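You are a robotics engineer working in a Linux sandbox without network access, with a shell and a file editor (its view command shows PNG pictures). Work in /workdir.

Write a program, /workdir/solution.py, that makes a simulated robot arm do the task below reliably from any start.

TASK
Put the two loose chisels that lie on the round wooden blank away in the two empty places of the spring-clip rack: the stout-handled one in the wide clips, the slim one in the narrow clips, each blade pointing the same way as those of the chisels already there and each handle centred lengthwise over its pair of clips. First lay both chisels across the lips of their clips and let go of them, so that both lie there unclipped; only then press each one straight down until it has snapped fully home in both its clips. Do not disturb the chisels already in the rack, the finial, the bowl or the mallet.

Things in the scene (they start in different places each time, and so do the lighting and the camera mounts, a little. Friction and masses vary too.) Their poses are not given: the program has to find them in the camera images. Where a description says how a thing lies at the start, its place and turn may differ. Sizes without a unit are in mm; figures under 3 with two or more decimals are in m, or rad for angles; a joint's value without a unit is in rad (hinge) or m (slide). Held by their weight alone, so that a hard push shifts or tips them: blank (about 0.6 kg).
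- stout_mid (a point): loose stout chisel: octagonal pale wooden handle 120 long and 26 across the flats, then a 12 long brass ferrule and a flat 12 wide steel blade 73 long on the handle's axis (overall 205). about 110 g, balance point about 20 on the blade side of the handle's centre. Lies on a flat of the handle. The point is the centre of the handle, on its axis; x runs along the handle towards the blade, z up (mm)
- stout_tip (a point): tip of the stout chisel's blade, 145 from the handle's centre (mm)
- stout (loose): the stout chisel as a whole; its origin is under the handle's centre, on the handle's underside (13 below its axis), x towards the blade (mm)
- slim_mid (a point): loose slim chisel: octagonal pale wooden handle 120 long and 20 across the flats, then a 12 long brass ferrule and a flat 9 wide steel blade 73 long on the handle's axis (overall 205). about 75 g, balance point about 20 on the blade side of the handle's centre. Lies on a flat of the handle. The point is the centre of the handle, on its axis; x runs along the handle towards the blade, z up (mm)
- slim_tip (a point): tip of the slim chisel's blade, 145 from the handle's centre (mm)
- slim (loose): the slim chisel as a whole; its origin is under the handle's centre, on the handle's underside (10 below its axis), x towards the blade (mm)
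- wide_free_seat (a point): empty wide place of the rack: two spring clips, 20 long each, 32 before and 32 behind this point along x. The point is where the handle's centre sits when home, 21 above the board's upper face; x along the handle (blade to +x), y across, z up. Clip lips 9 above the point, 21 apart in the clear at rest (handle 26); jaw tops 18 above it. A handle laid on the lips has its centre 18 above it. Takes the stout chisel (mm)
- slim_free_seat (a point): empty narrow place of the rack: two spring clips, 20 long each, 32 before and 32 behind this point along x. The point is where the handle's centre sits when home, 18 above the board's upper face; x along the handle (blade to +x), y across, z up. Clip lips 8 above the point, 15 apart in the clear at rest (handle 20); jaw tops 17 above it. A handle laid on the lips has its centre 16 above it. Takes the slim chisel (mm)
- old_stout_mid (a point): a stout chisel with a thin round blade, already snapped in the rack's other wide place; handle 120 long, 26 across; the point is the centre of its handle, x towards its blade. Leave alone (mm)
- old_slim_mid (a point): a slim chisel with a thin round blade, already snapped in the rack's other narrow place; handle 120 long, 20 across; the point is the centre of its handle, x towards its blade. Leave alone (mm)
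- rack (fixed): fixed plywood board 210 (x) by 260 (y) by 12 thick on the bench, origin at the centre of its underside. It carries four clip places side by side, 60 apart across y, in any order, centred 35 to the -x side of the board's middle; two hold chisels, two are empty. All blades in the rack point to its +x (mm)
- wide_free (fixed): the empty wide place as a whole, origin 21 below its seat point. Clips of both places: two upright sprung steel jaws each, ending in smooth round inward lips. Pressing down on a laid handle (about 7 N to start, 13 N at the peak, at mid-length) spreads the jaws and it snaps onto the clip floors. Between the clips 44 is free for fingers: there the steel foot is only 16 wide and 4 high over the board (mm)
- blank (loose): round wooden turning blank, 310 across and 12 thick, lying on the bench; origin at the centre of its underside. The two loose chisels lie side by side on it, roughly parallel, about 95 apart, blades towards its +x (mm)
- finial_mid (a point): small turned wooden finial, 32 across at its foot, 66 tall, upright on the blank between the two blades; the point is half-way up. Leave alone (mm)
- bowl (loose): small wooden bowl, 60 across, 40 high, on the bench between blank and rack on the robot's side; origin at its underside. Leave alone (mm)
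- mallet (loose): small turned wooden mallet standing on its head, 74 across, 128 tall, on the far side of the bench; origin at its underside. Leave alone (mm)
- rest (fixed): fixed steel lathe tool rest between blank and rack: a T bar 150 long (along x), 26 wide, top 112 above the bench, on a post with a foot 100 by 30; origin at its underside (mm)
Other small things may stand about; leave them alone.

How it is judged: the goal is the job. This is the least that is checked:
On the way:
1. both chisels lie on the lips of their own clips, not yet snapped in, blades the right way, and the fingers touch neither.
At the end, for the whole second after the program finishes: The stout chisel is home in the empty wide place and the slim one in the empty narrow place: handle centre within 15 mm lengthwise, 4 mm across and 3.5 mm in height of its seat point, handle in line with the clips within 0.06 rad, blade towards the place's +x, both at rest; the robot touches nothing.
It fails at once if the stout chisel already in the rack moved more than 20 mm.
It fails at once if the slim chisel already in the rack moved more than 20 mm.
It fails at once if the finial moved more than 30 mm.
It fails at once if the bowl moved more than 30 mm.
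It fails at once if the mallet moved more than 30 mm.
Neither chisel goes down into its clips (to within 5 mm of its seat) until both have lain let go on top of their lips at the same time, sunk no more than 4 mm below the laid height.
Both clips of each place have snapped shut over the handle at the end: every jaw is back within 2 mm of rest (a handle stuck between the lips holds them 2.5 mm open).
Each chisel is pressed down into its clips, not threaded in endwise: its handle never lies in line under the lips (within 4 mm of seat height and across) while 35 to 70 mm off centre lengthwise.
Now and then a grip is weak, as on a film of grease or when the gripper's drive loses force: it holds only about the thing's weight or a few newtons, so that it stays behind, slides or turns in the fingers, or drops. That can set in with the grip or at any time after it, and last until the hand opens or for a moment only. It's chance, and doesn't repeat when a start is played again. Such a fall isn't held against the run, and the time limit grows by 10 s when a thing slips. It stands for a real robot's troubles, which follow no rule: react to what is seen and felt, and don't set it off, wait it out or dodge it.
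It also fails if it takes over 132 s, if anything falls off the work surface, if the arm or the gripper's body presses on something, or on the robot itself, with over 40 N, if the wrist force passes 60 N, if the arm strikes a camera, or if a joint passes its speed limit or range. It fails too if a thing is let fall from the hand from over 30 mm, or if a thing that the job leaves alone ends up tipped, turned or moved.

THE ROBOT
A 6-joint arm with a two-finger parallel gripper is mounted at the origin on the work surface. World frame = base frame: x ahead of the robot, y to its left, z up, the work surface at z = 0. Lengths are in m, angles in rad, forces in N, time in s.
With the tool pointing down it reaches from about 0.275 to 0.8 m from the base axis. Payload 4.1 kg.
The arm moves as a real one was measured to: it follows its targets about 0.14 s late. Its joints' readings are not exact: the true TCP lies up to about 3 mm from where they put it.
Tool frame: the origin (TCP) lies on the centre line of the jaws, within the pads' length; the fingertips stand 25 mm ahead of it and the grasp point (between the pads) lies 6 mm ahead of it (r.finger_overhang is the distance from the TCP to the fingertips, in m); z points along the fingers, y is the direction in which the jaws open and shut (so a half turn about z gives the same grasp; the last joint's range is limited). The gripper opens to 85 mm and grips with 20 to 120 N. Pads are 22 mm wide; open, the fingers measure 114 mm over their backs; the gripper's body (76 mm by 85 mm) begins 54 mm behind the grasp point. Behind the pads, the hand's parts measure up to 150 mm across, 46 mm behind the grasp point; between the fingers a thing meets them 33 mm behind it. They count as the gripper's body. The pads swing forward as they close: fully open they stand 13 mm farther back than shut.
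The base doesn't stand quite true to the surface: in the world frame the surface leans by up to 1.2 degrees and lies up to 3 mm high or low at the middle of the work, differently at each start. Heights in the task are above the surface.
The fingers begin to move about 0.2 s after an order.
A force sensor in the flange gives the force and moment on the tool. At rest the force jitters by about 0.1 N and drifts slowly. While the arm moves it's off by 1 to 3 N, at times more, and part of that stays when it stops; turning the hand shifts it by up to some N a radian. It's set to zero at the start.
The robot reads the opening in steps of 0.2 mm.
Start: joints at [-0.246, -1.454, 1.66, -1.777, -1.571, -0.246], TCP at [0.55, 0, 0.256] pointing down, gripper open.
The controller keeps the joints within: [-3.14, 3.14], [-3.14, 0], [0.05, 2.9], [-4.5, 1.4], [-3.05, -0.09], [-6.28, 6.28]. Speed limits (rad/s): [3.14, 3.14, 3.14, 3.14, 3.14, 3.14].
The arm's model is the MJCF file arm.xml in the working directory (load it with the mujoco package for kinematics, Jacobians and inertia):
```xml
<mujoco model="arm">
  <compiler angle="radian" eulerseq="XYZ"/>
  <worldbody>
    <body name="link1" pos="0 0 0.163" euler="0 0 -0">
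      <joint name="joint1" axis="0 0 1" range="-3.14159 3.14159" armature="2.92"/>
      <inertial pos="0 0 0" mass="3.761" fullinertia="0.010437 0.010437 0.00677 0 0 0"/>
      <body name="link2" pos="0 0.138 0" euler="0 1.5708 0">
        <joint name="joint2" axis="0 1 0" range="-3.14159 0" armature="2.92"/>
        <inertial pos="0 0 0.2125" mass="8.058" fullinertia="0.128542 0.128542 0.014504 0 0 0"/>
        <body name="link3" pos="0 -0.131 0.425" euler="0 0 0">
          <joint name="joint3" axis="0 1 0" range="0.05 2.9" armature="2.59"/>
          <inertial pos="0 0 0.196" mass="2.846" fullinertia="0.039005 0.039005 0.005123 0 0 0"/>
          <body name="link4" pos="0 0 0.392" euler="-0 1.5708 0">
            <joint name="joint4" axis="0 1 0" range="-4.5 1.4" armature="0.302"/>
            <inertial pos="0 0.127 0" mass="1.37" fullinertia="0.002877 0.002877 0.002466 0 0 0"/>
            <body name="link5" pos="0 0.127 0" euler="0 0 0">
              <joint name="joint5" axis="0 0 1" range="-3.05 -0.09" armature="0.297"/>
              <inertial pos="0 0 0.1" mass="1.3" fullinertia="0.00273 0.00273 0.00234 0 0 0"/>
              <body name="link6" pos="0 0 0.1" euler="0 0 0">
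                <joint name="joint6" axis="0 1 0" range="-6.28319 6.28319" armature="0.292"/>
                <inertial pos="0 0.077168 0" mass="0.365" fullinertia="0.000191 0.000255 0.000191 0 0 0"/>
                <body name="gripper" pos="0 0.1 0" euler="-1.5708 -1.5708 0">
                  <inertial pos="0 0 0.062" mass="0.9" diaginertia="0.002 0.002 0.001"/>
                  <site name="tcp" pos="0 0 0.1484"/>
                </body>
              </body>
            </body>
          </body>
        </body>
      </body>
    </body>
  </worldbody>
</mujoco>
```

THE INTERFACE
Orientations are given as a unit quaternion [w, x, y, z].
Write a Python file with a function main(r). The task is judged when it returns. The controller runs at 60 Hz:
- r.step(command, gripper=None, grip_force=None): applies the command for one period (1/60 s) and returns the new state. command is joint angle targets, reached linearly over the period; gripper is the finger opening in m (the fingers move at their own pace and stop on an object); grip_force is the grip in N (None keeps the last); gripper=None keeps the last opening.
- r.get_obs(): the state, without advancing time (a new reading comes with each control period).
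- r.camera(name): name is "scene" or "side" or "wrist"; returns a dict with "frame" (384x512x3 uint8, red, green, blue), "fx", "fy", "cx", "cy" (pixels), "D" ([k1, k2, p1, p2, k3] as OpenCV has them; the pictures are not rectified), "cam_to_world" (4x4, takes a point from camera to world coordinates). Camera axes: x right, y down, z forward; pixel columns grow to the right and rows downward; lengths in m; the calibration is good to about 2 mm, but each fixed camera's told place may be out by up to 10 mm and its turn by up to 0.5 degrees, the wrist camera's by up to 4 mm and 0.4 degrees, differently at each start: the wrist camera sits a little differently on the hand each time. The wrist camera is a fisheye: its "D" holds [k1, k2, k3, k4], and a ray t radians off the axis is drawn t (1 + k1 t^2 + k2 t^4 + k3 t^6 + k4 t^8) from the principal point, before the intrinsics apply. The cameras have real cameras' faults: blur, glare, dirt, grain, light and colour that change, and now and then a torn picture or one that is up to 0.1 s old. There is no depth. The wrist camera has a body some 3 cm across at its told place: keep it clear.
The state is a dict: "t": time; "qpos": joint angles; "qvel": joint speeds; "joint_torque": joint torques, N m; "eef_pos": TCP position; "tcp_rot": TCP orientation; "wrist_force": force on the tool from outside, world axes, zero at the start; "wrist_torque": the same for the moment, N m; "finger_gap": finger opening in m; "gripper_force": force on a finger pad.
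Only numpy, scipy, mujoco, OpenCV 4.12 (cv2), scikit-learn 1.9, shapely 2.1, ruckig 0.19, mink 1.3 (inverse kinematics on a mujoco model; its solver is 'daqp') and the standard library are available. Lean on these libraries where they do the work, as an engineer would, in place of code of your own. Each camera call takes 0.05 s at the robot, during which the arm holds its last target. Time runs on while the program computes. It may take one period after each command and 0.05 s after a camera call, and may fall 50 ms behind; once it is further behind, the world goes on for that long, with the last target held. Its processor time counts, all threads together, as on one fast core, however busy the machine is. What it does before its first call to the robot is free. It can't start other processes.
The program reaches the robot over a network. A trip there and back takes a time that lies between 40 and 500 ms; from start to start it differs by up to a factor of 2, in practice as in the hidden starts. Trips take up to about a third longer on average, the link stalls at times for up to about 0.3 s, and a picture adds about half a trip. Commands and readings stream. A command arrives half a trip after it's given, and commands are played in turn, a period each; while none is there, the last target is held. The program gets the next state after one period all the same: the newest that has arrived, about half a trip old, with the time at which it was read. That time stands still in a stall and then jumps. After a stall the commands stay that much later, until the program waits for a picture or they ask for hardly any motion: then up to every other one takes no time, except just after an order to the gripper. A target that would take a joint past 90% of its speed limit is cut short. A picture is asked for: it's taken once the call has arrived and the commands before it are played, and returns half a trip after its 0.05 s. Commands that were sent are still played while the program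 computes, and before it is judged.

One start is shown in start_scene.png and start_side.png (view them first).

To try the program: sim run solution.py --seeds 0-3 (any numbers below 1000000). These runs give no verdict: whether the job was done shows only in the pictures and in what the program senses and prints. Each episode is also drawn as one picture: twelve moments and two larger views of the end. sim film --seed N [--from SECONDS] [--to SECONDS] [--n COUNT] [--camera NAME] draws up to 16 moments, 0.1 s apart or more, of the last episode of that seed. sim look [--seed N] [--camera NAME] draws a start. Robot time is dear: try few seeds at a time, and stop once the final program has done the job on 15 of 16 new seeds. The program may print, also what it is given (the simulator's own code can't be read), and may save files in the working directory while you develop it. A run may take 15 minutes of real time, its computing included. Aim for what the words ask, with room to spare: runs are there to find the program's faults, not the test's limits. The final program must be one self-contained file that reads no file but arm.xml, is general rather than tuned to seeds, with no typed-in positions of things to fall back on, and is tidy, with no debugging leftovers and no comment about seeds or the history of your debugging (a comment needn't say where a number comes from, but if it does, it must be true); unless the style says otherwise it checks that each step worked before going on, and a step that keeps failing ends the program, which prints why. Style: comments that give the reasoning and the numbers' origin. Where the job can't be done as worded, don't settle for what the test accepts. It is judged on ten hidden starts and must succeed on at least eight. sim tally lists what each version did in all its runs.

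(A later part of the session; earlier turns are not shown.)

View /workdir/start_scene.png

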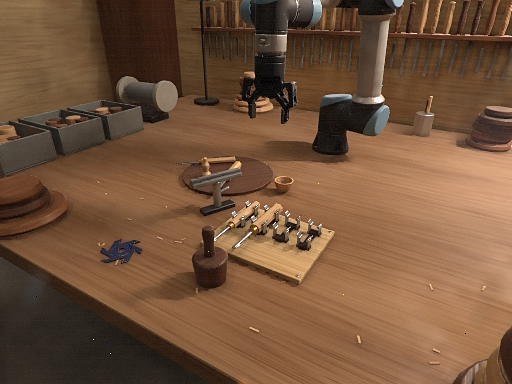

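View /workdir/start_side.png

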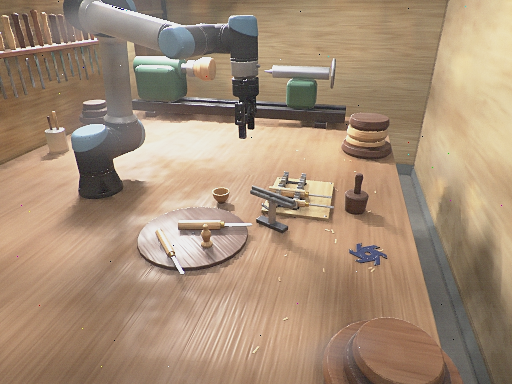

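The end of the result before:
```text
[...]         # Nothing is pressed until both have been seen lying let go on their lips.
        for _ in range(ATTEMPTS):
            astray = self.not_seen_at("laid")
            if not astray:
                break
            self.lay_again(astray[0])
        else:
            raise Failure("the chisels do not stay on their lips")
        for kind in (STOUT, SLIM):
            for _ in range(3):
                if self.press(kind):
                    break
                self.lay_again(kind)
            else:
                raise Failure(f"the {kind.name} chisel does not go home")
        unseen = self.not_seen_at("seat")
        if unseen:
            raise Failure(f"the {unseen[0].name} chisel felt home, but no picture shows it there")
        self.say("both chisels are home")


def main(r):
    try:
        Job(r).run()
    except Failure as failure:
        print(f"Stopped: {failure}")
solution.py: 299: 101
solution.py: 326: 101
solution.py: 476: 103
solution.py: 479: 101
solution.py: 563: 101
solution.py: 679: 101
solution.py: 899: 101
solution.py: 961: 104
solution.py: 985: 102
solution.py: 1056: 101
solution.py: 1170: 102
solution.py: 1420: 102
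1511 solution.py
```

```bash
cd /workdir && cat part1.py part2.py part3.py | diff - solution.py && wc -l part*.py && cat -n part1.py | sed -n 1,420p
```

```bash
cd /workdir && cat -n solution.py | sed -n 420,900p
```

```bash
cd /workdir && cat -n solution.py | sed -n 900,1250p
```

```bash
cd /workdir && cat -n solution.py | sed -n '1250,$p'
```

```text
  693 part1.py
  166 part2.py
  652 part3.py
 1511 total
     1	"""Put two loose chisels away in the spring-clip rack.
     2	
     3	Everything is found with the wrist camera, by fitting the things' known outlines to edges in
     4	the pictures.  The rack's board, seen with the hand turned several ways, and the finger pads
     5	also calibrate the camera's mount.  Both chisels are laid on their lips and let go; only when
     6	a picture shows both lying there is each pressed home with the shut fingertips, by feel.
     7	
     8	Lengths are in m, angles in rad, forces in N.  Sizes come from the task's description unless
     9	a comment says that they were measured.
    10	"""
    11	from collections import deque
    12	from dataclasses import dataclass
    13	from itertools import product
    14	
    15	import cv2
    16	import mujoco
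    17	import numpy as np
    18	import ruckig
    19	from scipy.optimize import least_squares
    20	from shapely import LineString
    21	
    22	DT = 1 / 60
    23	
    24	# Rack frame: origin under the board's centre, blades towards +x.
    25	BOARD_HALF = (0.105, 0.130)
    26	BOARD_TOP = 0.012
    27	BOARD_EDGE = 0.0105     # where its edges appear; measured by touching the clip floors
    28	PLACE_X = -0.035
    29	PLACE_YS = (-0.09, -0.03, 0.03, 0.09)
    30	CLIP_NEAR, CLIP_FAR = 0.022, 0.042      # a clip's ends, lengthwise from the seat point
    31	FOOT_HALF, FOOT_TOP = 0.008, 0.016
    32	
    33	BLANK_RADIUS, BLANK_TOP = 0.155, 0.012
    34	FINIAL_RADIUS = 0.016
    35	REST_HALF, REST_TOP = (0.075, 0.013), 0.112
    36	
    37	# Chisel frame: origin at the handle's centre, x towards the blade, z up.
    38	HANDLE_HALF, FERRULE_END, BLADE_TIP = 0.060, 0.072, 0.145
    39	
    40	PAD_HALF, PAD_LENGTH = 0.011, 0.0375    # the length was measured in the wrist pictures
    41	FULL_OPEN = 0.085
    42	
    43	
    44	@dataclass(frozen=True)
    45	class Kind:
    46	    """A chisel and the clips that take it.  Heights are in the rack frame."""
    47	    name: str
    48	    width: float        # handle, across the flats
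    49	    blade: float        # blade's width
    50	    seat: float         # handle's centre when home
    51	    laid: float         # handle's centre when lying on the lips
    52	    lip_z: float
    53	    lip_gap: float
    54	    jaw_z: float
    55	    jaw_span: float     # over the flared tops of the jaws, measured in the pictures
    56	
    57	
    58	STOUT = Kind("stout", 0.026, 0.012, 0.033, 0.051, 0.042, 0.021, 0.051, 0.042)
    59	SLIM = Kind("slim", 0.020, 0.009, 0.030, 0.046, 0.038, 0.015, 0.047, 0.036)
    60	
    61	
    62	class Failure(Exception):
    63	    """A step has kept failing, or cannot be done safely."""
    64	
    65	
    66	# ---------------------------------------------------------------------------- geometry
    67	
    68	def pose(p):
    69	    """4x4 transform from (x, y, z, roll, pitch, yaw)."""
    70	    (cr, cp, cy), (sr, sp, sy) = np.cos(p[3:6]), np.sin(p[3:6])
    71	    return np.array([[cy * cp, cy * sp * sr - sy * cr, cy * sp * cr + sy * sr, p[0]],
    72	                     [sy * cp, sy * sp * sr + cy * cr, sy * sp * cr - cy * sr, p[1]],
    73	                     [-sp, cp * sr, cp * cr, p[2]],
    74	                     [0, 0, 0, 1]])
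    75	
    76	
    77	def unpose(T):
    78	    """Inverse of pose()."""
    79	    return np.array([*T[:3, 3], np.arctan2(T[2, 1], T[2, 2]), -np.arcsin(T[2, 0]),
    80	                     np.arctan2(T[1, 0], T[0, 0])])
    81	
    82	
    83	def shift(x=0.0, y=0.0, z=0.0):
    84	    return pose([x, y, z, 0, 0, 0])
    85	
    86	
    87	def apply(T, points):
    88	    return np.asarray(points) @ T[:3, :3].T + T[:3, 3]
    89	
    90	
    91	def wrap(angle):
    92	    return (angle + np.pi) % (2 * np.pi) - np.pi
    93	
    94	
    95	inv = np.linalg.inv
    96	
    97	# A "hand pose" is the tool frame turned half round its x axis, so that z is up when the
    98	# fingers point down.  The camera then sits on the hand's +x side.
    99	FLIP = np.diag([1.0, -1.0, -1.0, 1.0])
   100	
   101	
   102	def tip_reach(gap):
   103	    """How far the fingertips stand ahead of the TCP: 25 mm shut, 13 mm less when fully open.
   104	    They swing on an arc; a 57.5 mm link gives those two figures."""
   105	    return np.sqrt(0.0575 ** 2 - (gap / 2 - 0.0057) ** 2) - 0.0322
   106	
   107	
   108	# ---------------------------------------------------------------------------- pictures
   109	
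   110	class View:
   111	    """One wrist picture, with the hand's pose and opening when it was taken."""
   112	
   113	    def __init__(self, shot, hand, gap):
   114	        image = cv2.GaussianBlur(shot["frame"].astype(np.float32), (0, 0), 0.6) / 255
   115	        # In an overexposed picture all the wood is nearly white: stretch that end of the scale.
   116	        level = np.clip(np.median(image[60:200, 156:356, 1]), 0.1, 0.99)
   117	        self.image = 255 * image ** np.float32(np.clip(np.log(0.6) / np.log(level), 1, 3))
   118	        self.focal = np.array([shot["fx"], shot["fy"]])
   119	        self.centre = np.array([shot["cx"], shot["cy"]])
   120	        self.distortion = np.array(shot["D"])
   121	        self.told = np.array(shot["cam_to_world"])
   122	        self.camera = self.told
   123	        self.hand, self.gap = hand, gap
   124	
   125	    def pixels(self, p):
   126	        """Fisheye projection of points given in the camera's frame."""
   127	        r = np.hypot(p[..., 0], p[..., 1]) + 1e-12
   128	        t = np.arctan2(r, p[..., 2])
   129	        k1, k2, k3, k4 = self.distortion
   130	        t2 = t * t
   131	        drawn = t * (1 + t2 * (k1 + t2 * (k2 + t2 * (k3 + t2 * k4))))
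   132	        return p[..., :2] * (drawn / r)[..., None] * self.focal + self.centre
   133	
   134	    def project(self, points):
   135	        return self.pixels((points - self.camera[:3, 3]) @ self.camera[:3, :3])
   136	
   137	    def sample(self, uv):
   138	        flat = uv.reshape(len(uv), -1, 2).astype(np.float32)
   139	        colours = cv2.remap(self.image, flat, None, cv2.INTER_CUBIC,
   140	                            borderMode=cv2.BORDER_REPLICATE)
   141	        return colours.clip(0).reshape(*uv.shape[:-1], 3)
   142	
   143	    def visible(self, uv):
   144	        """False where the hand is in the way, or near the dim rim of the lens.  The hand's
   145	        outline, in pixels, was read off the pictures and given a margin."""
   146	        y, z = self.gap / 2, -tip_reach(self.gap)
   147	        left, right = self.project(apply(self.hand, [(PAD_HALF, y, z), (PAD_HALF, -y, z)]))
   148	        u, v = uv[..., 0], uv[..., 1]
   149	        between = (u > left[0] + 7) & (u < right[0] - 6) & (v < left[1] + 28)
   150	        hand = (v > left[1] - 4) & (abs(u - (left[0] + right[0]) / 2) < 135) & ~between
   151	        return ~hand & (np.linalg.norm(uv - self.centre, axis=-1) < 185)
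   152	
   153	    def plan(self, centre, half, height, step):
   154	        """The picture laid out on a level plane.  Returns colours, where they are valid, and
   155	        each cell's point; rows run along x and columns along y."""
   156	        xs, ys = (centre[i] + np.arange(-half[i], half[i], step) for i in (0, 1))
   157	        points = np.stack(np.meshgrid(xs, ys, [height], indexing="ij"), -1)[:, :, 0]
   158	        uv = self.project(points)
   159	        return self.sample(uv), self.visible(uv), points
   160	
   161	
   162	def along_sight(view, points, height):
   163	    """Points moved along their lines of sight to a height."""
   164	    eye = view.camera[:3, 3]
   165	    return eye + (points - eye) * (height - eye[2]) / (points[..., 2:] - eye[2])
   166	
   167	
   168	def warmth(colours):
   169	    """Log ratio of yellow to blue: high on wood, low on steel, the same in light and shade."""
   170	    return np.log((colours[..., 0] + colours[..., 1] + 30) / (2 * colours[..., 2] + 30))
   171	
   172	
   173	def versus(a, b):
   174	    """Kernel that takes the mean over one region less the mean over another."""
   175	    return a / a.sum() - b / b.sum()
   176	
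   177	
   178	def correlate(image, kernel):
   179	    return cv2.filter2D(image.astype(np.float32), -1, kernel.astype(np.float32),
   180	                        borderType=cv2.BORDER_CONSTANT)
   181	
   182	
   183	# ---------------------------------------------------------------------------- outline fitting
   184	
   185	# How a thing's side of an edge differs from the other side: (paler, yellower).
   186	PALE, DARK, BRASS, STEEL, ANY = (1, 0), (-1, 0), (0, 1), (0, -1), (0, 0)
   187	
   188	
   189	def pieces(a, b, inward, look, length=0.02, weight=1):
   190	    """The edge a-b cut into short pieces.  Each is four triples: start, end, a point just
   191	    inside, and look with weight.  A negative weight means that there should be no edge."""
   192	    a, b = np.array(a, float), np.array(b, float)
   193	    ends = np.linspace(a, b, max(1, round(np.linalg.norm(b - a) / length)) + 1)
   194	    middles = (ends[:-1] + ends[1:]) / 2
   195	    return np.stack([ends[:-1], ends[1:], middles + 0.002 * np.array(inward),
   196	                     np.tile([*look, weight], (len(middles), 1))], 1)
   197	
   198	
   199	def plausible(inside, outside, look):
   200	    """0 to 1: whether two colours differ the way that they should across an edge.  One that
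   201	    doesn't is a shadow's or a neighbour's."""
   202	    right_way = (inside - outside)[..., 1:].sum(-1) * look[..., 0] >= 0
   203	    right_hue = np.clip((warmth(inside) - warmth(outside)) * look[..., 1] / 0.04, 0, 1)
   204	    return right_way * np.where(look[..., 1] == 0, 1, right_hue)
   205	
   206	
   207	def board_outline(eye, free=()):
   208	    """The board's upper edges that hide their side faces from `eye` (these are the clean
   209	    ones), and the dark steel feet of the empty places."""
   210	    (hx, hy), z = BOARD_HALF, BOARD_EDGE
   211	    edges = []
   212	    for s in (-1, 1):
   213	        if s * eye[0] < hx:
   214	            edges.append(pieces((s * hx, 0.004 - hy, z), (s * hx, hy - 0.004, z), (-s, 0, 0), PALE))
   215	        if s * eye[1] < hy:
   216	            edges.append(pieces((0.004 - hx, s * hy, z), (hx - 0.004, s * hy, z), (0, -s, 0), PALE))
   217	    for s, y in product((-1, 1), free):
   218	        side = y + s * FOOT_HALF
   219	        z = FOOT_TOP if s * (eye[1] - side) < 0 else BOARD_TOP
   220	        edges.append(pieces((PLACE_X - 0.014, side, z), (PLACE_X + 0.014, side, z),
   221	                            (0, -s, 0), DARK, 0.014))
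   222	    return np.concatenate(edges)
   223	
   224	
   225	def pad_outline(gap):
   226	    """The tip edge and far edge of each pad's face, in the hand's frame."""
   227	    z = -tip_reach(gap)
   228	    edges = []
   229	    for s in (-1, 1):
   230	        y = s * gap / 2
   231	        edges.append(pieces((0.008, y, z), (-0.008, y, z), (0, s, 0), DARK))
   232	        edges.append(pieces((-PAD_HALF, y, z + 0.003), (-PAD_HALF, y, z + PAD_LENGTH / 2),
   233	                            (0, s, 0), DARK))
   234	    return np.concatenate(edges)
   235	
   236	
   237	# How a chisel's handle and blade stand out: on the dark blank; held or in the rack; after a
   238	# fall, when it may have rolled so that its blade mirrors the wood.
   239	ON_BLANK, UPRIGHT, STRAY = (PALE, STEEL), (ANY, STEEL), (PALE, ANY)
   240	
   241	
   242	def chisel_outline(eye, kind, looks):
   243	    """A chisel's silhouette as seen from `eye`, in the chisel's frame."""
   244	    wood, steel = looks
   245	    half, ferrule, face = kind.width / 2, 0.37 * kind.width, 0.0015     # the last two measured
   246	    turns = np.pi / 8 + np.arange(8) * np.pi / 4
   247	    corners = half / np.cos(np.pi / 8) * np.stack([np.cos(turns), np.sin(turns)], 1)
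   248	    sight = -eye[1:] / np.linalg.norm(eye[1:])
   249	    across = np.array([-sight[1], sight[0]])
   250	    bearing = (corners - eye[1:]) @ across / ((corners - eye[1:]) @ sight)
   251	    edges = []
   252	    for s in (-1, 1):
   253	        corner = corners[(s * bearing).argmax()]
   254	        edges.append(pieces((0.004 - HANDLE_HALF, *corner), (HANDLE_HALF - 0.004, *corner),
   255	                            (0, *(-s * across)), wood, weight=1 if looks == ON_BLANK else 0.4))
   256	        # "Inside" is on the blade's centre line, which is steel however the chisel has rolled.
   257	        y = s * kind.blade / 2
   258	        edges.append(pieces((FERRULE_END + 0.008, y, face), (BLADE_TIP - 0.005, y, face),
   259	                            (0, -y / 0.002, 0), steel))
   260	        # In the pictures the blade runs on into a short point, and there it must end.
   261	        edges.append(pieces((BLADE_TIP + 0.004, s * 0.001, face), (BLADE_TIP, s * 0.005, face),
   262	                            (-0.7, -0.7 * s, 0), steel, weight=1.5))
   263	        edges.append(pieces((BLADE_TIP + 0.007, y, face), (BLADE_TIP + 0.025, y, face),
   264	                            (0, -y / 0.002, 0), steel, weight=-1.5))
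   265	        rim = half * sight * (-1 if eye[0] > -HANDLE_HALF else 1)
   266	        edges.append(pieces((-HANDLE_HALF, *rim), (-HANDLE_HALF, *(rim + s * 0.4 * half * across)),
   267	                            (1, 0, 0), wood))
   268	        # The ferrule's ends show even where the handle is lost against the board.  Each is seen
   269	        # where the thicker of the two parts that meet there hides, or joins, the thinner.
   270	        for x, thick, thin, inward in ((HANDLE_HALF, half, ferrule, 1),
   271	                                       (FERRULE_END, ferrule, face, -1)):
   272	            rim = -sight * (thick if eye[0] < x else thin)
   273	            edges.append(pieces((x, *rim), (x, *(rim + s * 0.004 * across)), (inward, 0, 0),
   274	                                BRASS, weight=1.5))
   275	    return np.concatenate(edges)
   276	
   277	
   278	def edge_profiles(view, T, outline, reach):
   279	    """Colour across each piece of an outline placed at T, from inside to outside in half-pixel
   280	    steps out to `reach` pixels, averaged along the piece to beat the grain.  Also returns the
   281	    steps, the pieces' middles and outward normals in the picture, and which are in sight."""
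   282	    along = np.linspace(0.05, 0.95, 7)[:, None]
   283	    world = apply(T, outline[:, :3])
   284	    uv = view.project(world[:, :1] + along * (world[:, 1:2] - world[:, :1]))
   285	    middle, run = uv[:, 3], uv[:, -1] - uv[:, 0]
   286	    normal = run[:, ::-1] * (-1, 1) / (np.linalg.norm(run, axis=1, keepdims=True) + 1e-9)
   287	    normal *= np.sign(((middle - view.project(world[:, 2])) * normal).sum(1))[:, None]
   288	    steps = np.arange(-reach, reach + 0.01, 0.5)
   289	    colours = view.sample(uv[:, :, None] + steps[:, None] * normal[:, None, None]).mean(1)
   290	    return colours, steps, middle, normal, view.visible(uv).all(1)
   291	
   292	
   293	def find_edges(view, T, outline, reach, on_hand=False):
   294	    """For each piece of the outline, the best colour edge within `reach` pixels.  Returns the
   295	    pieces' middles (3D), the edges' pixels, their normals, and how many pieces were in sight."""
   296	    outline = outline[outline[:, 3, 2] > 0]
   297	    colours, steps, middle, normal, in_sight = edge_profiles(view, T, outline, reach + 1)
   298	    inside, outside, steps = colours[:, :-2], colours[:, 2:], steps[1:-1]
   299	    strength = np.linalg.norm(inside - outside, axis=-1) * plausible(inside, outside, outline[:, 3:])
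   300	    peaks = (strength[:, 1:-1] >= strength[:, :-2]) & (strength[:, 1:-1] >= strength[:, 2:])
   301	    merit = strength[:, 1:-1] * peaks * np.exp(-0.5 * (steps[1:-1] / reach) ** 2)
   302	    k, rows = merit.argmax(1) + 1, np.arange(len(outline))
   303	    a, b, c = (strength[rows, k + i] for i in (-1, 0, 1))
   304	    offset = steps[k] + 0.25 * np.clip((a - c) / (a - 2 * b + c - 1e-6), -1, 1)
   305	    in_sight |= on_hand
   306	    good = in_sight & (merit.max(1) > 4)        # grey levels per pixel; above the wood's grain
   307	    edge = middle + offset[:, None] * normal
   308	    return outline[good, :2].mean(1), edge[good], normal[good], in_sight.sum()
   309	
   310	
   311	def scan(views, frame, outline, start, *grids):
   312	    """Exhaustive search, for when a guess is too rough for find_edges.  Each grid maps indices
   313	    of the pose to offsets; they are searched in turn for the pose, relative to `frame`, whose
   314	    outline has the most contrast across it.  Offsets are taken along the thing's own axes."""
   315	    along = np.array([0.2, 0.5, 0.8])[:, None]
   316	    line = outline[:, :1] + along * (outline[:, 1:2] - outline[:, :1])
   317	    inward = (outline[:, 2] - outline[:, :2].mean(1))[:, None]
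   318	    points = np.stack([line + inward, line - inward], 1)
   319	    best, weight = pose(start), outline[:, 3, 2]
   320	    for grid in grids:
   321	        mesh = np.meshgrid(*grid.values())
   322	        offsets = np.zeros((mesh[0].size, 6))
   323	        offsets[:, list(grid)] = np.stack([m.ravel() for m in mesh], 1)
   324	        tries = best @ np.array([pose(o) for o in offsets])
   325	        placed = frame @ tries
   326	        world = points.reshape(-1, 3) @ placed[:, :3, :3].transpose(0, 2, 1) + placed[:, None, :3, 3]
   327	        score = np.zeros(len(tries))
   328	        for view in views:
   329	            uv = view.project(world).reshape(len(tries), *points.shape[:3], 2)
   330	            inside, outside = np.moveaxis(view.sample(uv).mean(3), 2, 0)
   331	            contrast = np.linalg.norm(np.log((inside + 20) / (outside + 20)), axis=-1)
   332	            contrast *= plausible(inside, outside, outline[:, 3]) * view.visible(uv).all((2, 3))
   333	            score += contrast / (contrast + 0.15) @ weight / weight.clip(0).sum()
   334	        best = tries[score.argmax()]
   335	    return unpose(best), score.max() / len(views)
   336	
   337	
   338	def span(half, step):
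   339	    return np.arange(-half, half + step / 2, step)
   340	
   341	
   342	def outline_misfit(views, found, T):
   343	    """How far, in pixels, an outline placed at T lies outside the edges found for it."""
   344	    return np.concatenate([((view.project(apply(T, points)) - edge) * normal).sum(1)
   345	                           for view, (points, edge, normal, _) in zip(views, found)])
   346	
   347	
   348	def solve(misfit, start, prior, spread, reach):
   349	    """Robust least squares on edge misfits (pixels) with a Gaussian prior on the unknowns."""
   350	    scale = max(0.3, reach / 6)     # pixels; good edges scatter by less than 0.3
   351	
   352	    def residuals(x):
   353	        # Cauchy loss on the edges alone: the prior must not be taken for an outlier.
   354	        e = misfit(x) / scale
   355	        return np.r_[np.sign(e) * np.sqrt(np.log1p(e * e)), (x - prior) / spread]
   356	
   357	    return least_squares(residuals, start, x_scale=np.minimum(spread, 0.01), max_nfev=12).x
   358	
   359	
   360	def fit_rack(views, rack, mount, free=()):
   361	    """Fit the rack's pose and the error of the camera's mount together.  Returns both, and
   362	    the share of the outline that lies on an edge."""
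   363	    # The last unknown is how far, in pixels, bright areas bleed over dark ones.
   364	    x = np.r_[rack, mount, 0]
   365	    prior = np.r_[rack[:2], 0, 0, 0, rack[5], np.zeros(7)]
   366	    spread = np.r_[0.05, 0.05, 0.01, 0.02, 0.02, 0.2, [0.003] * 3, [0.008] * 3, 0.3]
   367	    for reach in (6, 4, 2.5, 2):
   368	        board, pads, in_sight = [], [], 0
   369	        for view in views:
   370	            view.camera = view.told @ pose(x[6:12])
   371	            T = pose(x[:6])
   372	            eye = apply(inv(T), view.camera[:3, 3])
   373	            # The feet are too thin to be told from their neighbours until the fit is close.
   374	            outline = board_outline(eye, free if reach < 3 and eye[2] < 0.27 else ())
   375	            points, edge, normal, count = find_edges(view, T, outline, reach)
   376	            sign = np.where(points[:, 2] < BOARD_TOP, 1, -1)    # pale board, or dark foot
   377	            board.append((points, edge, normal, sign,
   378	                          np.repeat(inv(view.told)[None], len(points), 0)))
   379	            in_sight += count
   380	            if view.gap > FULL_OPEN - 0.002:
   381	                points, edge, normal, _ = find_edges(view, view.hand, pad_outline(view.gap),
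   382	                                                     min(reach, 4), on_hand=True)
   383	                pads.append((apply(inv(view.told) @ view.hand, points), edge, normal))
   384	        points, edge, normal, sign, to_told = (np.concatenate(part) for part in zip(*board))
   385	        pad_points, pad_edge, pad_normal = (np.concatenate(part) for part in zip(*pads))
   386	        edge, normal = np.r_[edge, pad_edge], np.r_[normal, pad_normal]
   387	        sign = np.r_[sign, -np.ones(len(pad_edge))]
   388	
   389	        def misfit(x):
   390	            told = np.einsum("nij,nj->ni", to_told[:, :3, :3], apply(pose(x[:6]), points))
   391	            told = np.r_[told + to_told[:, :3, 3], pad_points]
   392	            uv = views[0].pixels(apply(inv(pose(x[6:12])), told))
   393	            return ((uv - edge) * normal).sum(1) + sign * x[12]
   394	
   395	        x = solve(misfit, x, prior, spread, reach)
   396	    for view in views:
   397	        view.camera = view.told @ pose(x[6:12])
   398	    return x[:6], x[6:12], (abs(misfit(x)[:len(points)]) < 0.7).sum() / in_sight
   399	
   400	
   401	def fit_blank(views, rack, centre):
   402	    """Pose of the blank, from its upper rim.  It lies on the same bench as the rack."""
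   403	    frame = pose(rack)
   404	    turns = np.linspace(0, 2 * np.pi, 49)
   405	    rim = np.stack([np.cos(turns), np.sin(turns), 0 * turns], 1) * BLANK_RADIUS + (0, 0, BLANK_TOP)
   406	    outline = np.concatenate([pieces(a, b, (a + b) * (-1, -1, 0) / (2 * BLANK_RADIUS), DARK, 1)
   407	                              for a, b in zip(rim, rim[1:])])
   408	    prior = np.r_[apply(inv(frame), [*centre, 0])[:2], np.zeros(5)]
   409	    spread = np.array([0.02, 0.02, 0.003, 0.004, 0.004, 0.001, 0.2])
   410	    x = prior
   411	    for reach in (8, 4, 2):
   412	        found = [find_edges(view, frame @ pose(x), outline, reach) for view in views]
   413	
   414	        def misfit(x):
   415	            return outline_misfit(views, found, frame @ pose(x)) - x[6]
   416	
   417	        x = solve(misfit, x, prior, spread, reach)
   418	    return frame @ pose(x), (abs(misfit(x)) < 0.7).sum() / max(12, sum(f[3] for f in found))
   419	
   420
```

```text
   420	
   421	def fit_chisel(views, kind, frame, spread, looks):
   422	    """Fit a chisel that lies at `frame`, give or take `spread`.  Returns its pose relative to
   423	    that frame, and the share of its outline that lies on an edge."""
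   424	    # The last unknowns, in pixels: how far the pale parts bleed, and how much narrower the
   425	    # blade looks, as it does when the chisel lies on another of its flats.
   426	    x = np.zeros(8)
   427	    for reach in (3, 2):
   428	        T = frame @ pose(x)
   429	        found = [find_edges(view, T, chisel_outline(apply(inv(T), view.camera[:3, 3]), kind, looks),
   430	                            reach) for view in views]
   431	
   432	        blade = np.concatenate([abs(f[0][:, 0] - 0.11) < 0.033 for f in found])
   433	
   434	        def misfit(x):
   435	            return outline_misfit(views, found, frame @ pose(x)) + x[6] - x[7] * blade
   436	
   437	        x = solve(misfit, x, 0, np.r_[spread, 0.3, 1.0], reach)
   438	    return x[:6], (abs(misfit(x)) < 0.7).sum() / max(12, sum(f[3] for f in found))
   439	
   440	
   441	def scan_chisel(views, kind, T, looks, *grids):
   442	    """scan() for a chisel near the world pose T."""
   443	    outline = chisel_outline(apply(inv(T), views[-1].camera[:3, 3]), kind, looks)
   444	    p, contrast = scan(views, T, outline, np.zeros(6), *grids)
   445	    return T @ pose(p), contrast
   446	
   447	
   448	# For a chisel of known height: sideways and turned, then lengthwise, then finely.
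   449	FLAT_SCAN = ({1: span(0.01, 0.002), 5: span(0.15, 0.025)}, {0: span(0.03, 0.002)},
   450	             {1: span(0.004, 0.001), 5: span(0.04, 0.01)})
   451	
   452	
   453	def brassiness(views, kind, T):
   454	    """0 to 1: how much yellower a chisel at T is at its ferrule than along its blade."""
   455	    points = apply(T, [(x, 0, z) for x, z in ((0.064, kind.width / 3), (0.068, kind.width / 3),
   456	                                              (0.09, 0), (0.11, 0), (0.13, 0))])
   457	    warm = np.mean([warmth(view.sample(view.project(points)[None])[0]) for view in views], 0)
   458	    return np.clip((warm[:2].mean() - warm[2:].max()) / 0.3, 0, 1)
   459	
   460	
   461	def likeness(views, kind, T):
   462	    """0 to 1: whether the views show all three parts of a chisel at T, on any background.  The
   463	    handle is one plain colour, the ferrule is yellower than the parts before and behind it, and
   464	    the blade stands out from what lies on both sides of it."""
   465	    def line(start, end, count, y, z):
   466	        points = apply(T, np.linspace((start, y, z), (end, y, z), count))
   467	        return np.log(np.array([v.sample(v.project(points)[None])[0] for v in views]) + 20)
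   468	
   469	    def yellow(logs):
   470	        return (logs[..., :2].mean(-1) - logs[..., 2]).mean(1)
   471	
   472	    handle = np.concatenate([line(-0.052, 0.052, 20, y, kind.width / 2) for y in (-0.004, 0.004)])
   473	    plain = np.exp(-np.linalg.norm(np.diff(handle, axis=1), axis=-1).mean() / 0.08)
   474	    ferrule = yellow(np.concatenate([line(0.064, 0.068, 2, y, kind.width / 3)
   475	                                     for y in (-0.004, 0, 0.004)], 1))
   476	    behind, before = yellow(line(0.02, 0.05, 6, 0, kind.width / 2)), yellow(line(0.085, 0.13, 9, 0, 0))
   477	    brass = np.clip(np.minimum((ferrule - behind).mean(), (ferrule - before).mean()) / 0.15, 0.1, 1)
   478	    left, blade, right = (line(0.08, 0.14, 12, y, 0) for y in (0.011, 0, -0.011))
   479	    ridge = np.minimum(np.linalg.norm(blade - left, axis=-1), np.linalg.norm(blade - right, axis=-1))
   480	    return (plain * brass * np.mean(ridge / (ridge + 0.15))) ** (1 / 3)
   481	
   482	
   483	# ---------------------------------------------------------------------------- searching
   484	
   485	# The part of the bench that the arm reaches, as centre and half sizes.
   486	BENCH_CENTRE, BENCH_HALF = (0.55, 0.0), (0.34, 0.56)
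   487	BENCH_STEP = 0.004
   488	
   489	
   490	def bench_layers(views):
   491	    """Log brightness and warmth over the whole bench: for each view their values, gradients
   492	    along x and y, and where these are valid.  Then the cells' points."""
   493	    layers = []
   494	    for view in views:
   495	        colours, valid, points = view.plan(BENCH_CENTRE, BENCH_HALF, BOARD_TOP, BENCH_STEP / 2)
   496	        value = np.dstack([np.log(colours.mean(2) + 20), warmth(colours)])
   497	        value, valid = cv2.GaussianBlur(value, (0, 0), 2)[::2, ::2], valid[::2, ::2, None]
   498	        gx, gy = np.gradient(value, axis=(0, 1))
   499	        layers.append((value, gx * valid, gy * valid, valid))
   500	    return layers, points[::2, ::2, :2]
   501	
   502	
   503	def search_rack(views):
   504	    """Rough pose of the rack: a pale rectangle of the right size, with the busy band of clips
   505	    in its rear half and plain wood before and around that."""
   506	    layers, cells = bench_layers(views)
   507	    value, gx, gy, valid = (np.array(part)[..., 0] for part in zip(*layers))
   508	    size, count = np.hypot(gx, gy), np.maximum(valid.sum(0), 1)
   509	    # Doubled angles make the two senses of an edge count alike.
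   510	    cos2 = ((gx * gx - gy * gy) / (size ** 2 + 1e-4)).sum(0) / count
   511	    sin2 = (2 * gx * gy / (size ** 2 + 1e-4)).sum(0) / count
   512	    busy = (size / (size + 0.03)).sum(0) / count
   513	    light = np.where(valid.any(0), (value * valid).sum(0) / count, np.median(value))
   514	    X, Y = np.mgrid[-45:46, -45:46] * BENCH_STEP
   515	    hx, hy = BOARD_HALF
   516	    best = (-np.inf, None)
   517	    for yaw in span(1.0, 0.05):     # the clips' side of the rack is the robot's
   518	        U, V = X * np.cos(yaw) + Y * np.sin(yaw), Y * np.cos(yaw) - X * np.sin(yaw)
   519	        ends = np.exp(-0.5 * ((abs(U) - hx) / BENCH_STEP) ** 2) * (abs(V) < hy)
   520	        sides = np.exp(-0.5 * ((abs(V) - hy) / BENCH_STEP) ** 2) * (abs(U) < hx)
   521	        clips = (abs(U - PLACE_X) < 0.05) & (abs(V) < hy - 0.01)
   522	        front = (U > 0.035) & (U < hx - 0.01) & (abs(V) < hy - 0.01)
   523	        around = abs(np.maximum(abs(U) - hx, abs(V) - hy) - 0.028) < 0.011
   524	        score = (correlate(cos2 * np.cos(2 * yaw) + sin2 * np.sin(2 * yaw), versus(ends, sides))
   525	                 + 3 * correlate(busy, versus(clips, front | around))
   526	                 + 0.6 * np.tanh(correlate(light - light.mean(), versus(front, around)) / 0.15))
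   527	        if score.max() > best[0]:
   528	            best = (score.max(), np.r_[cells.reshape(-1, 2)[score.argmax()], 0, 0, 0, yaw])
   529	    return best[1]
   530	
   531	
   532	def search_blank(views, rack):
   533	    """Centre of the blank: a circle of the right size, mostly darker than the bench.  Glare
   534	    can undo that, so an edge of any kind that runs along the circle counts too."""
   535	    layers, cells = bench_layers(views)
   536	    X, Y = np.mgrid[-45:46, -45:46] * BENCH_STEP
   537	    ring = np.exp(-0.5 * ((np.hypot(X, Y) - BLANK_RADIUS) / (1.5 * BENCH_STEP)) ** 2)
   538	    angle = np.arctan2(Y, X)
   539	    score = 0
   540	    for _, gx, gy, _ in layers:
   541	        size = np.hypot(gx[..., 0], gy[..., 0]) + 0.015
   542	        power = (gx * gx + gy * gy).sum(2) + 0.015 ** 2
   543	        score += (correlate(gx[..., 0] / size, ring * np.cos(angle))
   544	                  + correlate(gy[..., 0] / size, ring * np.sin(angle))
   545	                  + correlate((gx * gx - gy * gy).sum(2) / power, ring * np.cos(2 * angle))
   546	                  + correlate(2 * (gx * gy).sum(2) / power, ring * np.sin(2 * angle)))
   547	    score[np.linalg.norm(cells - rack[:2], axis=-1) < BLANK_RADIUS + BOARD_HALF[0]] = -np.inf
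   548	    return cells.reshape(-1, 2)[score.argmax()]
   549	
   550	
   551	def empty_places(views, rack):
   552	    """The y of the two places where the steel foot shows, and not a wooden handle."""
   553	    T = pose(rack)
   554	    patch = np.stack(np.meshgrid(np.linspace(-0.014, 0.014, 8) + PLACE_X,
   555	                                 np.linspace(-0.004, 0.004, 4), [FOOT_TOP]), -1).reshape(-1, 3)
   556	    points = apply(T, patch + np.array([(0, y, 0) for y in PLACE_YS])[:, None])
   557	    total, count = np.zeros(4), np.zeros(4)
   558	    for view in views:
   559	        uv = view.project(points)
   560	        colours, seen = view.sample(uv), view.visible(uv)
   561	        total += ((warmth(colours) + np.log(colours[..., 0] + 20)) * seen).sum(1)
   562	        count += seen.sum(1)
   563	    return [PLACE_YS[i] for i in np.argsort(total / np.maximum(count, 1e-9) + 99 * (count == 0))[:2]]
   564	
   565	
   566	def wide_evidence(views, rack, y):
   567	    """Positive if the clips of the place at y look wide, negative if they look narrow.  Two
   568	    edges tell: dark floor to bright lip, and steel jaw to the wood beyond its top."""
   569	    T = pose(rack) @ shift(PLACE_X, y)
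   570	    score = {STOUT: [], SLIM: []}
   571	    for view in views:
   572	        eye = apply(inv(T), view.camera[:3, 3])
   573	        weight = np.exp(-0.5 * (eye[1] / 0.05) ** 2) / eye[2] ** 2   # best from close above
   574	        for kind in score:
   575	            for span, z, is_lip in ((kind.lip_gap, kind.lip_z, True),
   576	                                    (kind.jaw_span, kind.jaw_z, False)):
   577	                outline = np.concatenate([
   578	                    pieces((e * (CLIP_NEAR + 0.003), s * span / 2, z),
   579	                           (e * (CLIP_FAR - 0.003), s * span / 2, z), (0, -s, 0), ANY)
   580	                    for e in (-1, 1) for s in (-1, 1)])
   581	                colours, _, _, _, seen = edge_profiles(view, T, outline, 1)
   582	                if is_lip:
   583	                    level = np.log(colours.mean(2) + 20)
   584	                else:
   585	                    level = 2 * warmth(colours)
   586	                rise = np.tanh((level[:, -1] - level[:, 0]) / 0.3)
   587	                score[kind] += [(weight * s * r, weight * s) for r, s in zip(rise, seen)]
   588	    wide, narrow = (np.sum(score[kind], 0) for kind in (STOUT, SLIM))
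   589	    return wide[0] / (wide[1] + 1e-9) - narrow[0] / (narrow[1] + 1e-9)
   590	
   591	
   592	def search_chisels(view, centre, half, height, count):
   593	    """Rough poses of the `count` most chisel-like things in a square of the bench: a thick bar
   594	    with a thin one in line, both standing out on both sides, the thin one less yellow."""
   595	    step = 0.0025
   596	    colours, valid, points = view.plan(centre, (half, half), height, step)
   597	    layers = np.dstack([np.log(colours[..., 1] + 20), warmth(colours), valid])
   598	    layers = layers.astype(np.float32)
   599	    n = len(layers)
   600	    found = []
   601	    for turn in np.arange(0, 180, 4):
   602	        M = cv2.getRotationMatrix2D(((n - 1) / 2, (n - 1) / 2), float(turn), 1)
   603	        turned = cv2.blur(cv2.warpAffine(layers, M, (n, n)), (1, 3))
   604	        turned = np.pad(turned, ((60, 60), (8, 8), (0, 0)))
   605	        light, warm, seen = cv2.split(turned)
   606	
   607	        def at(layer, u, v=0.0):
   608	            i, j = 60 + round(u / step), 8 + round(v / step)
   609	            return layer[i:i + n, j:j + n]
   610	
   611	        def ridge(flank, hue):
   612	            """How much paler, or yellower (hue 1) or bluer (hue -1), a line is than both the
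   613	            lines `flank` to either side of it.  A shadow is neither."""
   614	            k = round(flank / step)
   615	            sides = [np.hypot((light - np.roll(light, s, 1)).clip(0),
   616	                              (2 * hue * (warm - np.roll(warm, s, 1))).clip(0))
   617	                     * (np.roll(seen, s, 1) > 0.99) for s in (-k, k)]
   618	            contrast = np.minimum(*sides) * (seen > 0.99)
   619	            return cv2.blur((contrast / (contrast + 0.2)).astype(np.float32), (2, 13))
   620	
   621	        thick, thin = cv2.blur(ridge(0.020, 1), (5, 1)), ridge(0.010, -1)
   622	        light, warm = cv2.blur(light, (2, 13)), cv2.blur(warm, (2, 13))
   623	        handle = (at(thick, -0.04) + at(thick, 0) + at(thick, 0.04)) / 3
   624	        wood = np.minimum(np.minimum(at(warm, -0.04), at(warm, 0)), at(warm, 0.04))
   625	        pale = np.minimum(np.minimum(at(light, -0.04), at(light, 0)), at(light, 0.04))
   626	        for s in (1, -1):
   627	            blade = (at(thin, s * 0.092) + at(thin, s * 0.125)) / 2
   628	            steel = np.maximum(at(warm, s * 0.092), at(warm, s * 0.125))
   629	            butt = np.hypot(pale - at(light, -s * 0.08), 2 * (wood - at(warm, -s * 0.08)))
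   630	            score = (2 * np.sqrt(abs(handle * blade)) + 0.5 * np.tanh((wood - steel) / 0.2)
   631	                     + 0.3 * butt / (butt + 0.2))
   632	            peaks = (score == cv2.dilate(score, np.ones((15, 15)))) & (score > 0.5)
   633	            for i, j in np.argwhere(peaks):
   634	                col, row = cv2.invertAffineTransform(M) @ (j, i, 1)
   635	                yaw = -np.radians(turn) + (0 if s > 0 else np.pi)
   636	                found.append((score[i, j], points[0, 0] + (row * step, col * step, 0), wrap(yaw)))
   637	    chosen = []
   638	    for score, point, yaw in sorted(found, key=lambda f: -f[0]):
   639	        if all(np.linalg.norm(point - c[:3]) > 0.03 or abs(wrap(yaw - c[5])) > 0.5 for c in chosen):
   640	            chosen.append(np.r_[point, 0, 0, yaw])
   641	            if len(chosen) == count:
   642	                break
   643	    return chosen
   644	
   645	
   646	def search_finial(views, blank, chisels):
   647	    """Where the finial's foot stands: the upright line that looks paler or yellower than the
   648	    blank behind it in every view.  `chisels` are poses of things not to be taken for it."""
   649	    cells = np.stack(np.meshgrid(*[span(BLANK_RADIUS, 0.002)] * 2, [BLANK_TOP]), -1)[:, :, 0]
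   650	    layers = []
   651	    for view, height in product(views, (0.008, 0.025, 0.045)):
   652	        points = apply(blank, cells + (0, 0, height))
   653	        uv = view.project(points)
   654	        colours = view.sample(uv)
   655	        behind = along_sight(view, points, blank[2, 3] + BLANK_TOP) - blank[:3, 3]
   656	        seen = view.visible(uv) & (np.linalg.norm(behind[..., :2], axis=-1) < BLANK_RADIUS - 0.004)
   657	        colours[~seen] = np.median(colours[seen], axis=0)
   658	        plain = cv2.medianBlur(colours.clip(0, 255).astype(np.uint8), 45).astype(np.float32)
   659	        level = (np.log((colours[..., 1] + 20) / (plain[..., 1] + 20)).clip(0)
   660	                 + 2 * (warmth(colours) - warmth(plain)).clip(0))
   661	        layers.append(cv2.GaussianBlur(np.tanh(level / 0.5) * seen, (0, 0), 3))
   662	    score = np.mean(layers, 0) + np.percentile(layers, 20, axis=0)
   663	    inside = np.linalg.norm(cells[..., :2], axis=-1) < BLANK_RADIUS - FINIAL_RADIUS
   664	    for chisel in chisels:
   665	        local = apply(inv(chisel) @ blank, cells)
   666	        beyond = local[..., 0] - local[..., 0].clip(-HANDLE_HALF, BLADE_TIP)
   667	        half = np.where(local[..., 0] < FERRULE_END, 0.01, 0.004)
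   668	        inside &= np.hypot(beyond, local[..., 1]) > half + FINIAL_RADIUS
   669	    score[~inside] = -np.inf
   670	    return apply(blank, cells.reshape(-1, 3)[score.argmax()])
   671	
   672	
   673	def search_rest(views, bench):
   674	    """Pose of the tool rest: a steel-grey bar with wood on both sides, which lies at the same
   675	    spot in every view when they are laid out at the bar's height."""
   676	    step = 0.003
   677	    layers = []
   678	    for view in views:
   679	        colours, valid, points = view.plan(BENCH_CENTRE, (0.33, 0.3), bench + REST_TOP - 0.006, step)
   680	        warm = warmth(colours)
   681	        wood = cv2.medianBlur((warm * 200).clip(0, 255).astype(np.uint8), 41) / 200
   682	        layers.append(np.tanh((wood - warm) / 0.25) * valid)
   683	    steel = np.mean(layers, 0) + np.min(layers, 0)
   684	    X, Y = np.mgrid[-34:35, -34:35] * step
   685	    best = (-np.inf, None)
   686	    for yaw in np.arange(-np.pi / 2, np.pi / 2, 0.05):
   687	        U, V = X * np.cos(yaw) + Y * np.sin(yaw), Y * np.cos(yaw) - X * np.sin(yaw)
   688	        outside = np.maximum(abs(U) - REST_HALF[0], abs(V) - REST_HALF[1])
   689	        bar, around = outside < 0, (outside > 0.002) & (outside < 0.016)
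   690	        score = correlate(steel, versus(bar, around))
   691	        if score.max() > best[0]:
   692	            best = (score.max(), [*points.reshape(-1, 3)[score.argmax(), :2], bench, 0, 0, yaw])
   693	    return pose(best[1])
   694	
   695	
   696	# ---------------------------------------------------------------------------- the arm
   697	
   698	class Arm:
   699	    """Streams straight-line moves of the hand.  Readings are some 0.5 s behind the commands
   700	    (network and servo), so whatever may touch something is done slowly."""
   701	
   702	    def __init__(self, robot):
   703	        self.model = mujoco.MjModel.from_xml_path("arm.xml")
   704	        self.data = mujoco.MjData(self.model)
   705	        self.robot = robot
   706	        self.state = robot.get_obs()
   707	        self.joints = np.array(self.state["qpos"])
   708	        self.target = unpose(self.tool_at(self.joints) @ FLIP)
   709	        self.forces = deque([np.array(self.state["wrist_force"])], maxlen=6)
   710	
   711	    def tool_at(self, joints):
   712	        self.data.qpos[:] = joints
   713	        mujoco.mj_kinematics(self.model, self.data)
   714	        T = np.eye(4)
   715	        T[:3, :3], T[:3, 3] = self.data.site_xmat[0].reshape(3, 3), self.data.site_xpos[0]
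   716	        return T
   717	
   718	    def joints_for(self, target):
   719	        """Newton's method from the last joint targets, which are never far away."""
   720	        goal, joints, jacobian = pose(target) @ FLIP, self.joints, np.zeros((6, 6))
   721	        for _ in range(10):
   722	            T = self.tool_at(joints)
   723	            E = goal[:3, :3] @ T[:3, :3].T
   724	            error = np.r_[goal[:3, 3] - T[:3, 3], (E - E.T)[[2, 0, 1], [1, 2, 0]] / 2]
   725	            if abs(error).max() < 1e-6:
   726	                return joints
   727	            mujoco.mj_comPos(self.model, self.data)
   728	            mujoco.mj_jacSite(self.model, self.data, jacobian[:3], jacobian[3:], 0)
   729	            joints = joints + np.linalg.solve(jacobian, error)
   730	        raise Failure(f"the arm cannot reach {np.round(target[:3], 3)}")
   731	
   732	    @property
   733	    def hand(self):
   734	        return pose(self.target)
   735	
   736	    @property
   737	    def gap(self):
   738	        return self.state["finger_gap"]
   739	
   740	    @property
   741	    def force(self):
   742	        """Force on the tool, averaged over 0.1 s."""
   743	        return np.mean(self.forces, 0)
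   744	
   745	    @property
   746	    def lag(self):
   747	        """How far the newest reading is from the commanded position."""
   748	        return np.linalg.norm(self.state["eef_pos"] - self.target[:3])
   749	
   750	    def step(self, target=None, **gripper):
   751	        last = self.joints
   752	        if target is not None:
   753	            self.joints, self.target = self.joints_for(target), np.array(target)
   754	        # A step that would take a joint past 2.5 rad/s is spread over more periods.
   755	        periods = int(abs(self.joints - last).max() / (2.5 * DT)) + 1
   756	        for joints in np.linspace(last, self.joints, periods + 1)[1:]:
   757	            self.state = self.robot.step(joints, **gripper)
   758	            self.forces.append(np.array(self.state["wrist_force"]))
   759	
   760	    def wait(self, seconds):
   761	        for _ in range(round(seconds / DT)):
   762	            self.step()
   763	
   764	    def wait_until(self, done, timeout):
   765	        for _ in range(round(timeout / DT)):
   766	            if done():
   767	                return True
   768	            self.step()
   769	        return False
   770	
   771	    def settle(self):
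   772	        """Wait until the readings have caught up with the commands; returns the force then,
   773	        which serves as the sensor's zero for the next few centimetres."""
   774	        self.wait_until(lambda: self.lag < 0.0002 and abs(self.state["qvel"]).max() < 0.01, 1.2)
   775	        self.wait(0.1)
   776	        return self.force
   777	
   778	    def move(self, hand, speed=0.45, stop=None):
   779	        """Go straight to a hand pose.  Gives up and returns False as soon as stop() holds."""
   780	        goal = unpose(hand)
   781	        # Turn the short way, unless a large turn would wind the last joint up too far.
   782	        turn = wrap(goal[5] - self.target[5])
   783	        if abs(turn) < 0.5 or abs(self.target[5] + turn) < 3.9:
   784	            goal[5] = self.target[5] + turn
   785	        request = ruckig.InputParameter(6)
   786	        request.current_position, request.target_position = list(self.target), list(goal)
   787	        request.max_velocity = [speed] * 3 + [1.0, 1.0, 2.0]
   788	        request.max_acceleration = [1.5] * 3 + [3.0, 3.0, 5.0]
   789	        request.max_jerk = [10.0] * 3 + [20.0, 20.0, 30.0]
   790	        request.synchronization = ruckig.Synchronization.Phase
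   791	        path = ruckig.Trajectory(6)
   792	        ruckig.Ruckig(6).calculate(request, path)
   793	        for t in np.arange(DT, path.duration + DT, DT):
   794	            self.step(path.at_time(min(t, path.duration))[0])
   795	            if stop and stop():
   796	                return False
   797	        return True
   798	
   799	    def move_to_height(self, height, speed=0.45):
   800	        self.move(shift(z=height - self.target[2]) @ self.hand, speed)
   801	
   802	    def stiffness(self):
   803	        """Vertical stiffness at the TCP.  Pressing on the rack gave about 13 N/mm at mid
   804	        reach, which is what 7000 N m/rad in each joint comes to."""
   805	        jacobian = np.zeros((3, 6))
   806	        self.tool_at(self.joints)
   807	        mujoco.mj_comPos(self.model, self.data)
   808	        mujoco.mj_jacSite(self.model, self.data, jacobian, None, 0)
   809	        return 7000 / (jacobian[2] ** 2).sum()
   810	
   811	    def feel_down(self, height, speed, zero, limit, most=30, linger=True):
   812	        """Lower the TCP to `height`, stopping once the upward force is `limit` above `zero`.
   813	        Returns the height read at that moment, or None if it met nothing.  The commands never
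   814	        lead the readings by more than would give the force `most`, however late those are.
   815	        With `linger` it waits at the end for the last readings."""
   816	        lead = most / self.stiffness()
   817	
   818	        def pushed():
   819	            return self.force[2] - zero[2] > limit
   820	
   821	        deadline = self.state["t"] + 4 + (self.target[2] - height) / min(speed, lead)
   822	        while self.target[2] > height and not pushed():
   823	            if self.state["t"] > deadline:      # held up by something that gives
   824	                return self.state["eef_pos"][2]
   825	            z = max(height, self.state["eef_pos"][2] - lead, self.target[2] - speed * DT)
   826	            self.step(np.r_[self.target[:2], min(z, self.target[2]), self.target[3:]])
   827	        if linger:
   828	            self.wait_until(lambda: pushed() or self.lag < 0.0002, 0.9)
   829	        return self.state["eef_pos"][2] if pushed() else None
   830	
   831	    def order_fingers(self, gap, force=None):
   832	        self.step(gripper=gap, grip_force=force)
   833	
   834	    def open_to(self, gap):
   835	        self.order_fingers(gap)
   836	        if not self.wait_until(lambda: abs(self.gap - gap) < 0.002, 3):
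   837	            raise Failure(f"the fingers do not go to {1000 * gap:.0f} mm")
   838	
   839	    def grip(self, force):
   840	        """Shut the fingers on whatever is between them; returns their final opening."""
   841	        start, gaps = self.gap, deque(maxlen=12)
   842	
   843	        def stopped():
   844	            gaps.append((self.state["t"], self.gap))
   845	            return (self.gap < start - 0.002 and gaps[-1][0] - gaps[0][0] > 0.15
   846	                    and gaps[0][1] - self.gap < 0.0003)
   847	
   848	        self.order_fingers(0.0, force)
   849	        self.wait_until(stopped, 3)
   850	        return self.gap
   851	
   852	    def look(self):
   853	        # The servo trails by 0.14 s and a picture may be 0.1 s old.
   854	        self.wait(0.3)
   855	        shot = self.robot.camera("wrist")
   856	        self.step()
   857	        return View(shot, self.hand, self.gap)
   858	
   859	
   860	# ---------------------------------------------------------------------------- grasp planning
   861	
   862	GRASP_X = 0.008     # towards the balance point, as far as lets the pads pass between the clips
   863	PADS_GRIP = 0.007   # the handle's axis lies about this far behind the fingertips
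   864	TIP_CLEARANCE = 0.0045      # fingertips over whatever the handle lies on; sight is good to 2 mm
   865	
   866	
   867	def clearance(hand, gap, obstacles):
   868	    """Least distance between the hand, lowered from straight above, and obstacles given as
   869	    spheres (x, y, z, radius).  The hand is a stack of boxes that widens upwards."""
   870	    half = gap / 2
   871	    # x of the centre, half sizes in x and y, and the height above the fingertips where it starts
   872	    boxes = np.array([(0, PAD_HALF, half + 0.009, 0),
   873	                      (0, PAD_HALF, half + 0.0145, 0.012),
   874	                      (0, 0.014, half + 0.024, 0.032),
   875	                      (0, 0.014, half + 0.033, 0.043),
   876	                      (0, 0.020, half + 0.012, 0.043),
   877	                      (0, 0.014, 0.068, 0.075),
   878	                      (0, 0.038, 0.043, 0.073),
   879	                      (CAMERA_AHEAD, 0.020, 0.032, 0.120)])
   880	    centres = obstacles[:, :3] - np.arange(0, 0.1, 0.012)[:, None, None] * (0, 0, 1)
   881	    x, y, z = np.moveaxis(apply(inv(hand), centres)[:, :, None], -1, 0)
   882	    outside = np.array([abs(x - boxes[:, 0]) - boxes[:, 1], abs(y) - boxes[:, 2],
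   883	                        boxes[:, 3] - tip_reach(gap) - z])
   884	    return (np.linalg.norm(outside.clip(0), axis=0) - obstacles[:, 3:]).min()
   885	
   886	
   887	MID_HANDLE = (GRASP_X, 0.004, 0, -0.004, -GRASP_X)      # grips from which it can be laid
   888	ELSEWHERE = (0.02, 0.03, 0.045, -0.015, -0.025, -0.035, -0.048, 0.095, 0.11)
   889	
   890	
   891	def plan_grasp(kind, chisel, obstacles, grips):
   892	    """Hand pose and opening for taking a chisel at one of `grips` along it, with the blade on
   893	    the camera's side.  Upright and near the balance point is best; where something stands
   894	    close, the hand opens less or leans away.  Also returns the clearance left."""
   895	    near = np.linalg.norm(obstacles[:, :2] - apply(chisel, (0.03, 0, 0))[:2], axis=1) < 0.2
   896	    obstacles = np.r_[obstacles[near], [(0, 0, -1, 0)]]
   897	    tilt, enough = unpose(chisel)[4], 0.008
   898	    best = (-np.inf,)
   899	    for pitch, roll, x, tight in product((0, 0.2, -0.2, 0.4, -0.4), (0, 0.15, -0.15), grips, (0, 1)):
   900	        cost = 0.008 * abs(pitch) + 0.025 * abs(roll) + 0.05 * abs(GRASP_X - x) + 0.001 * tight
```

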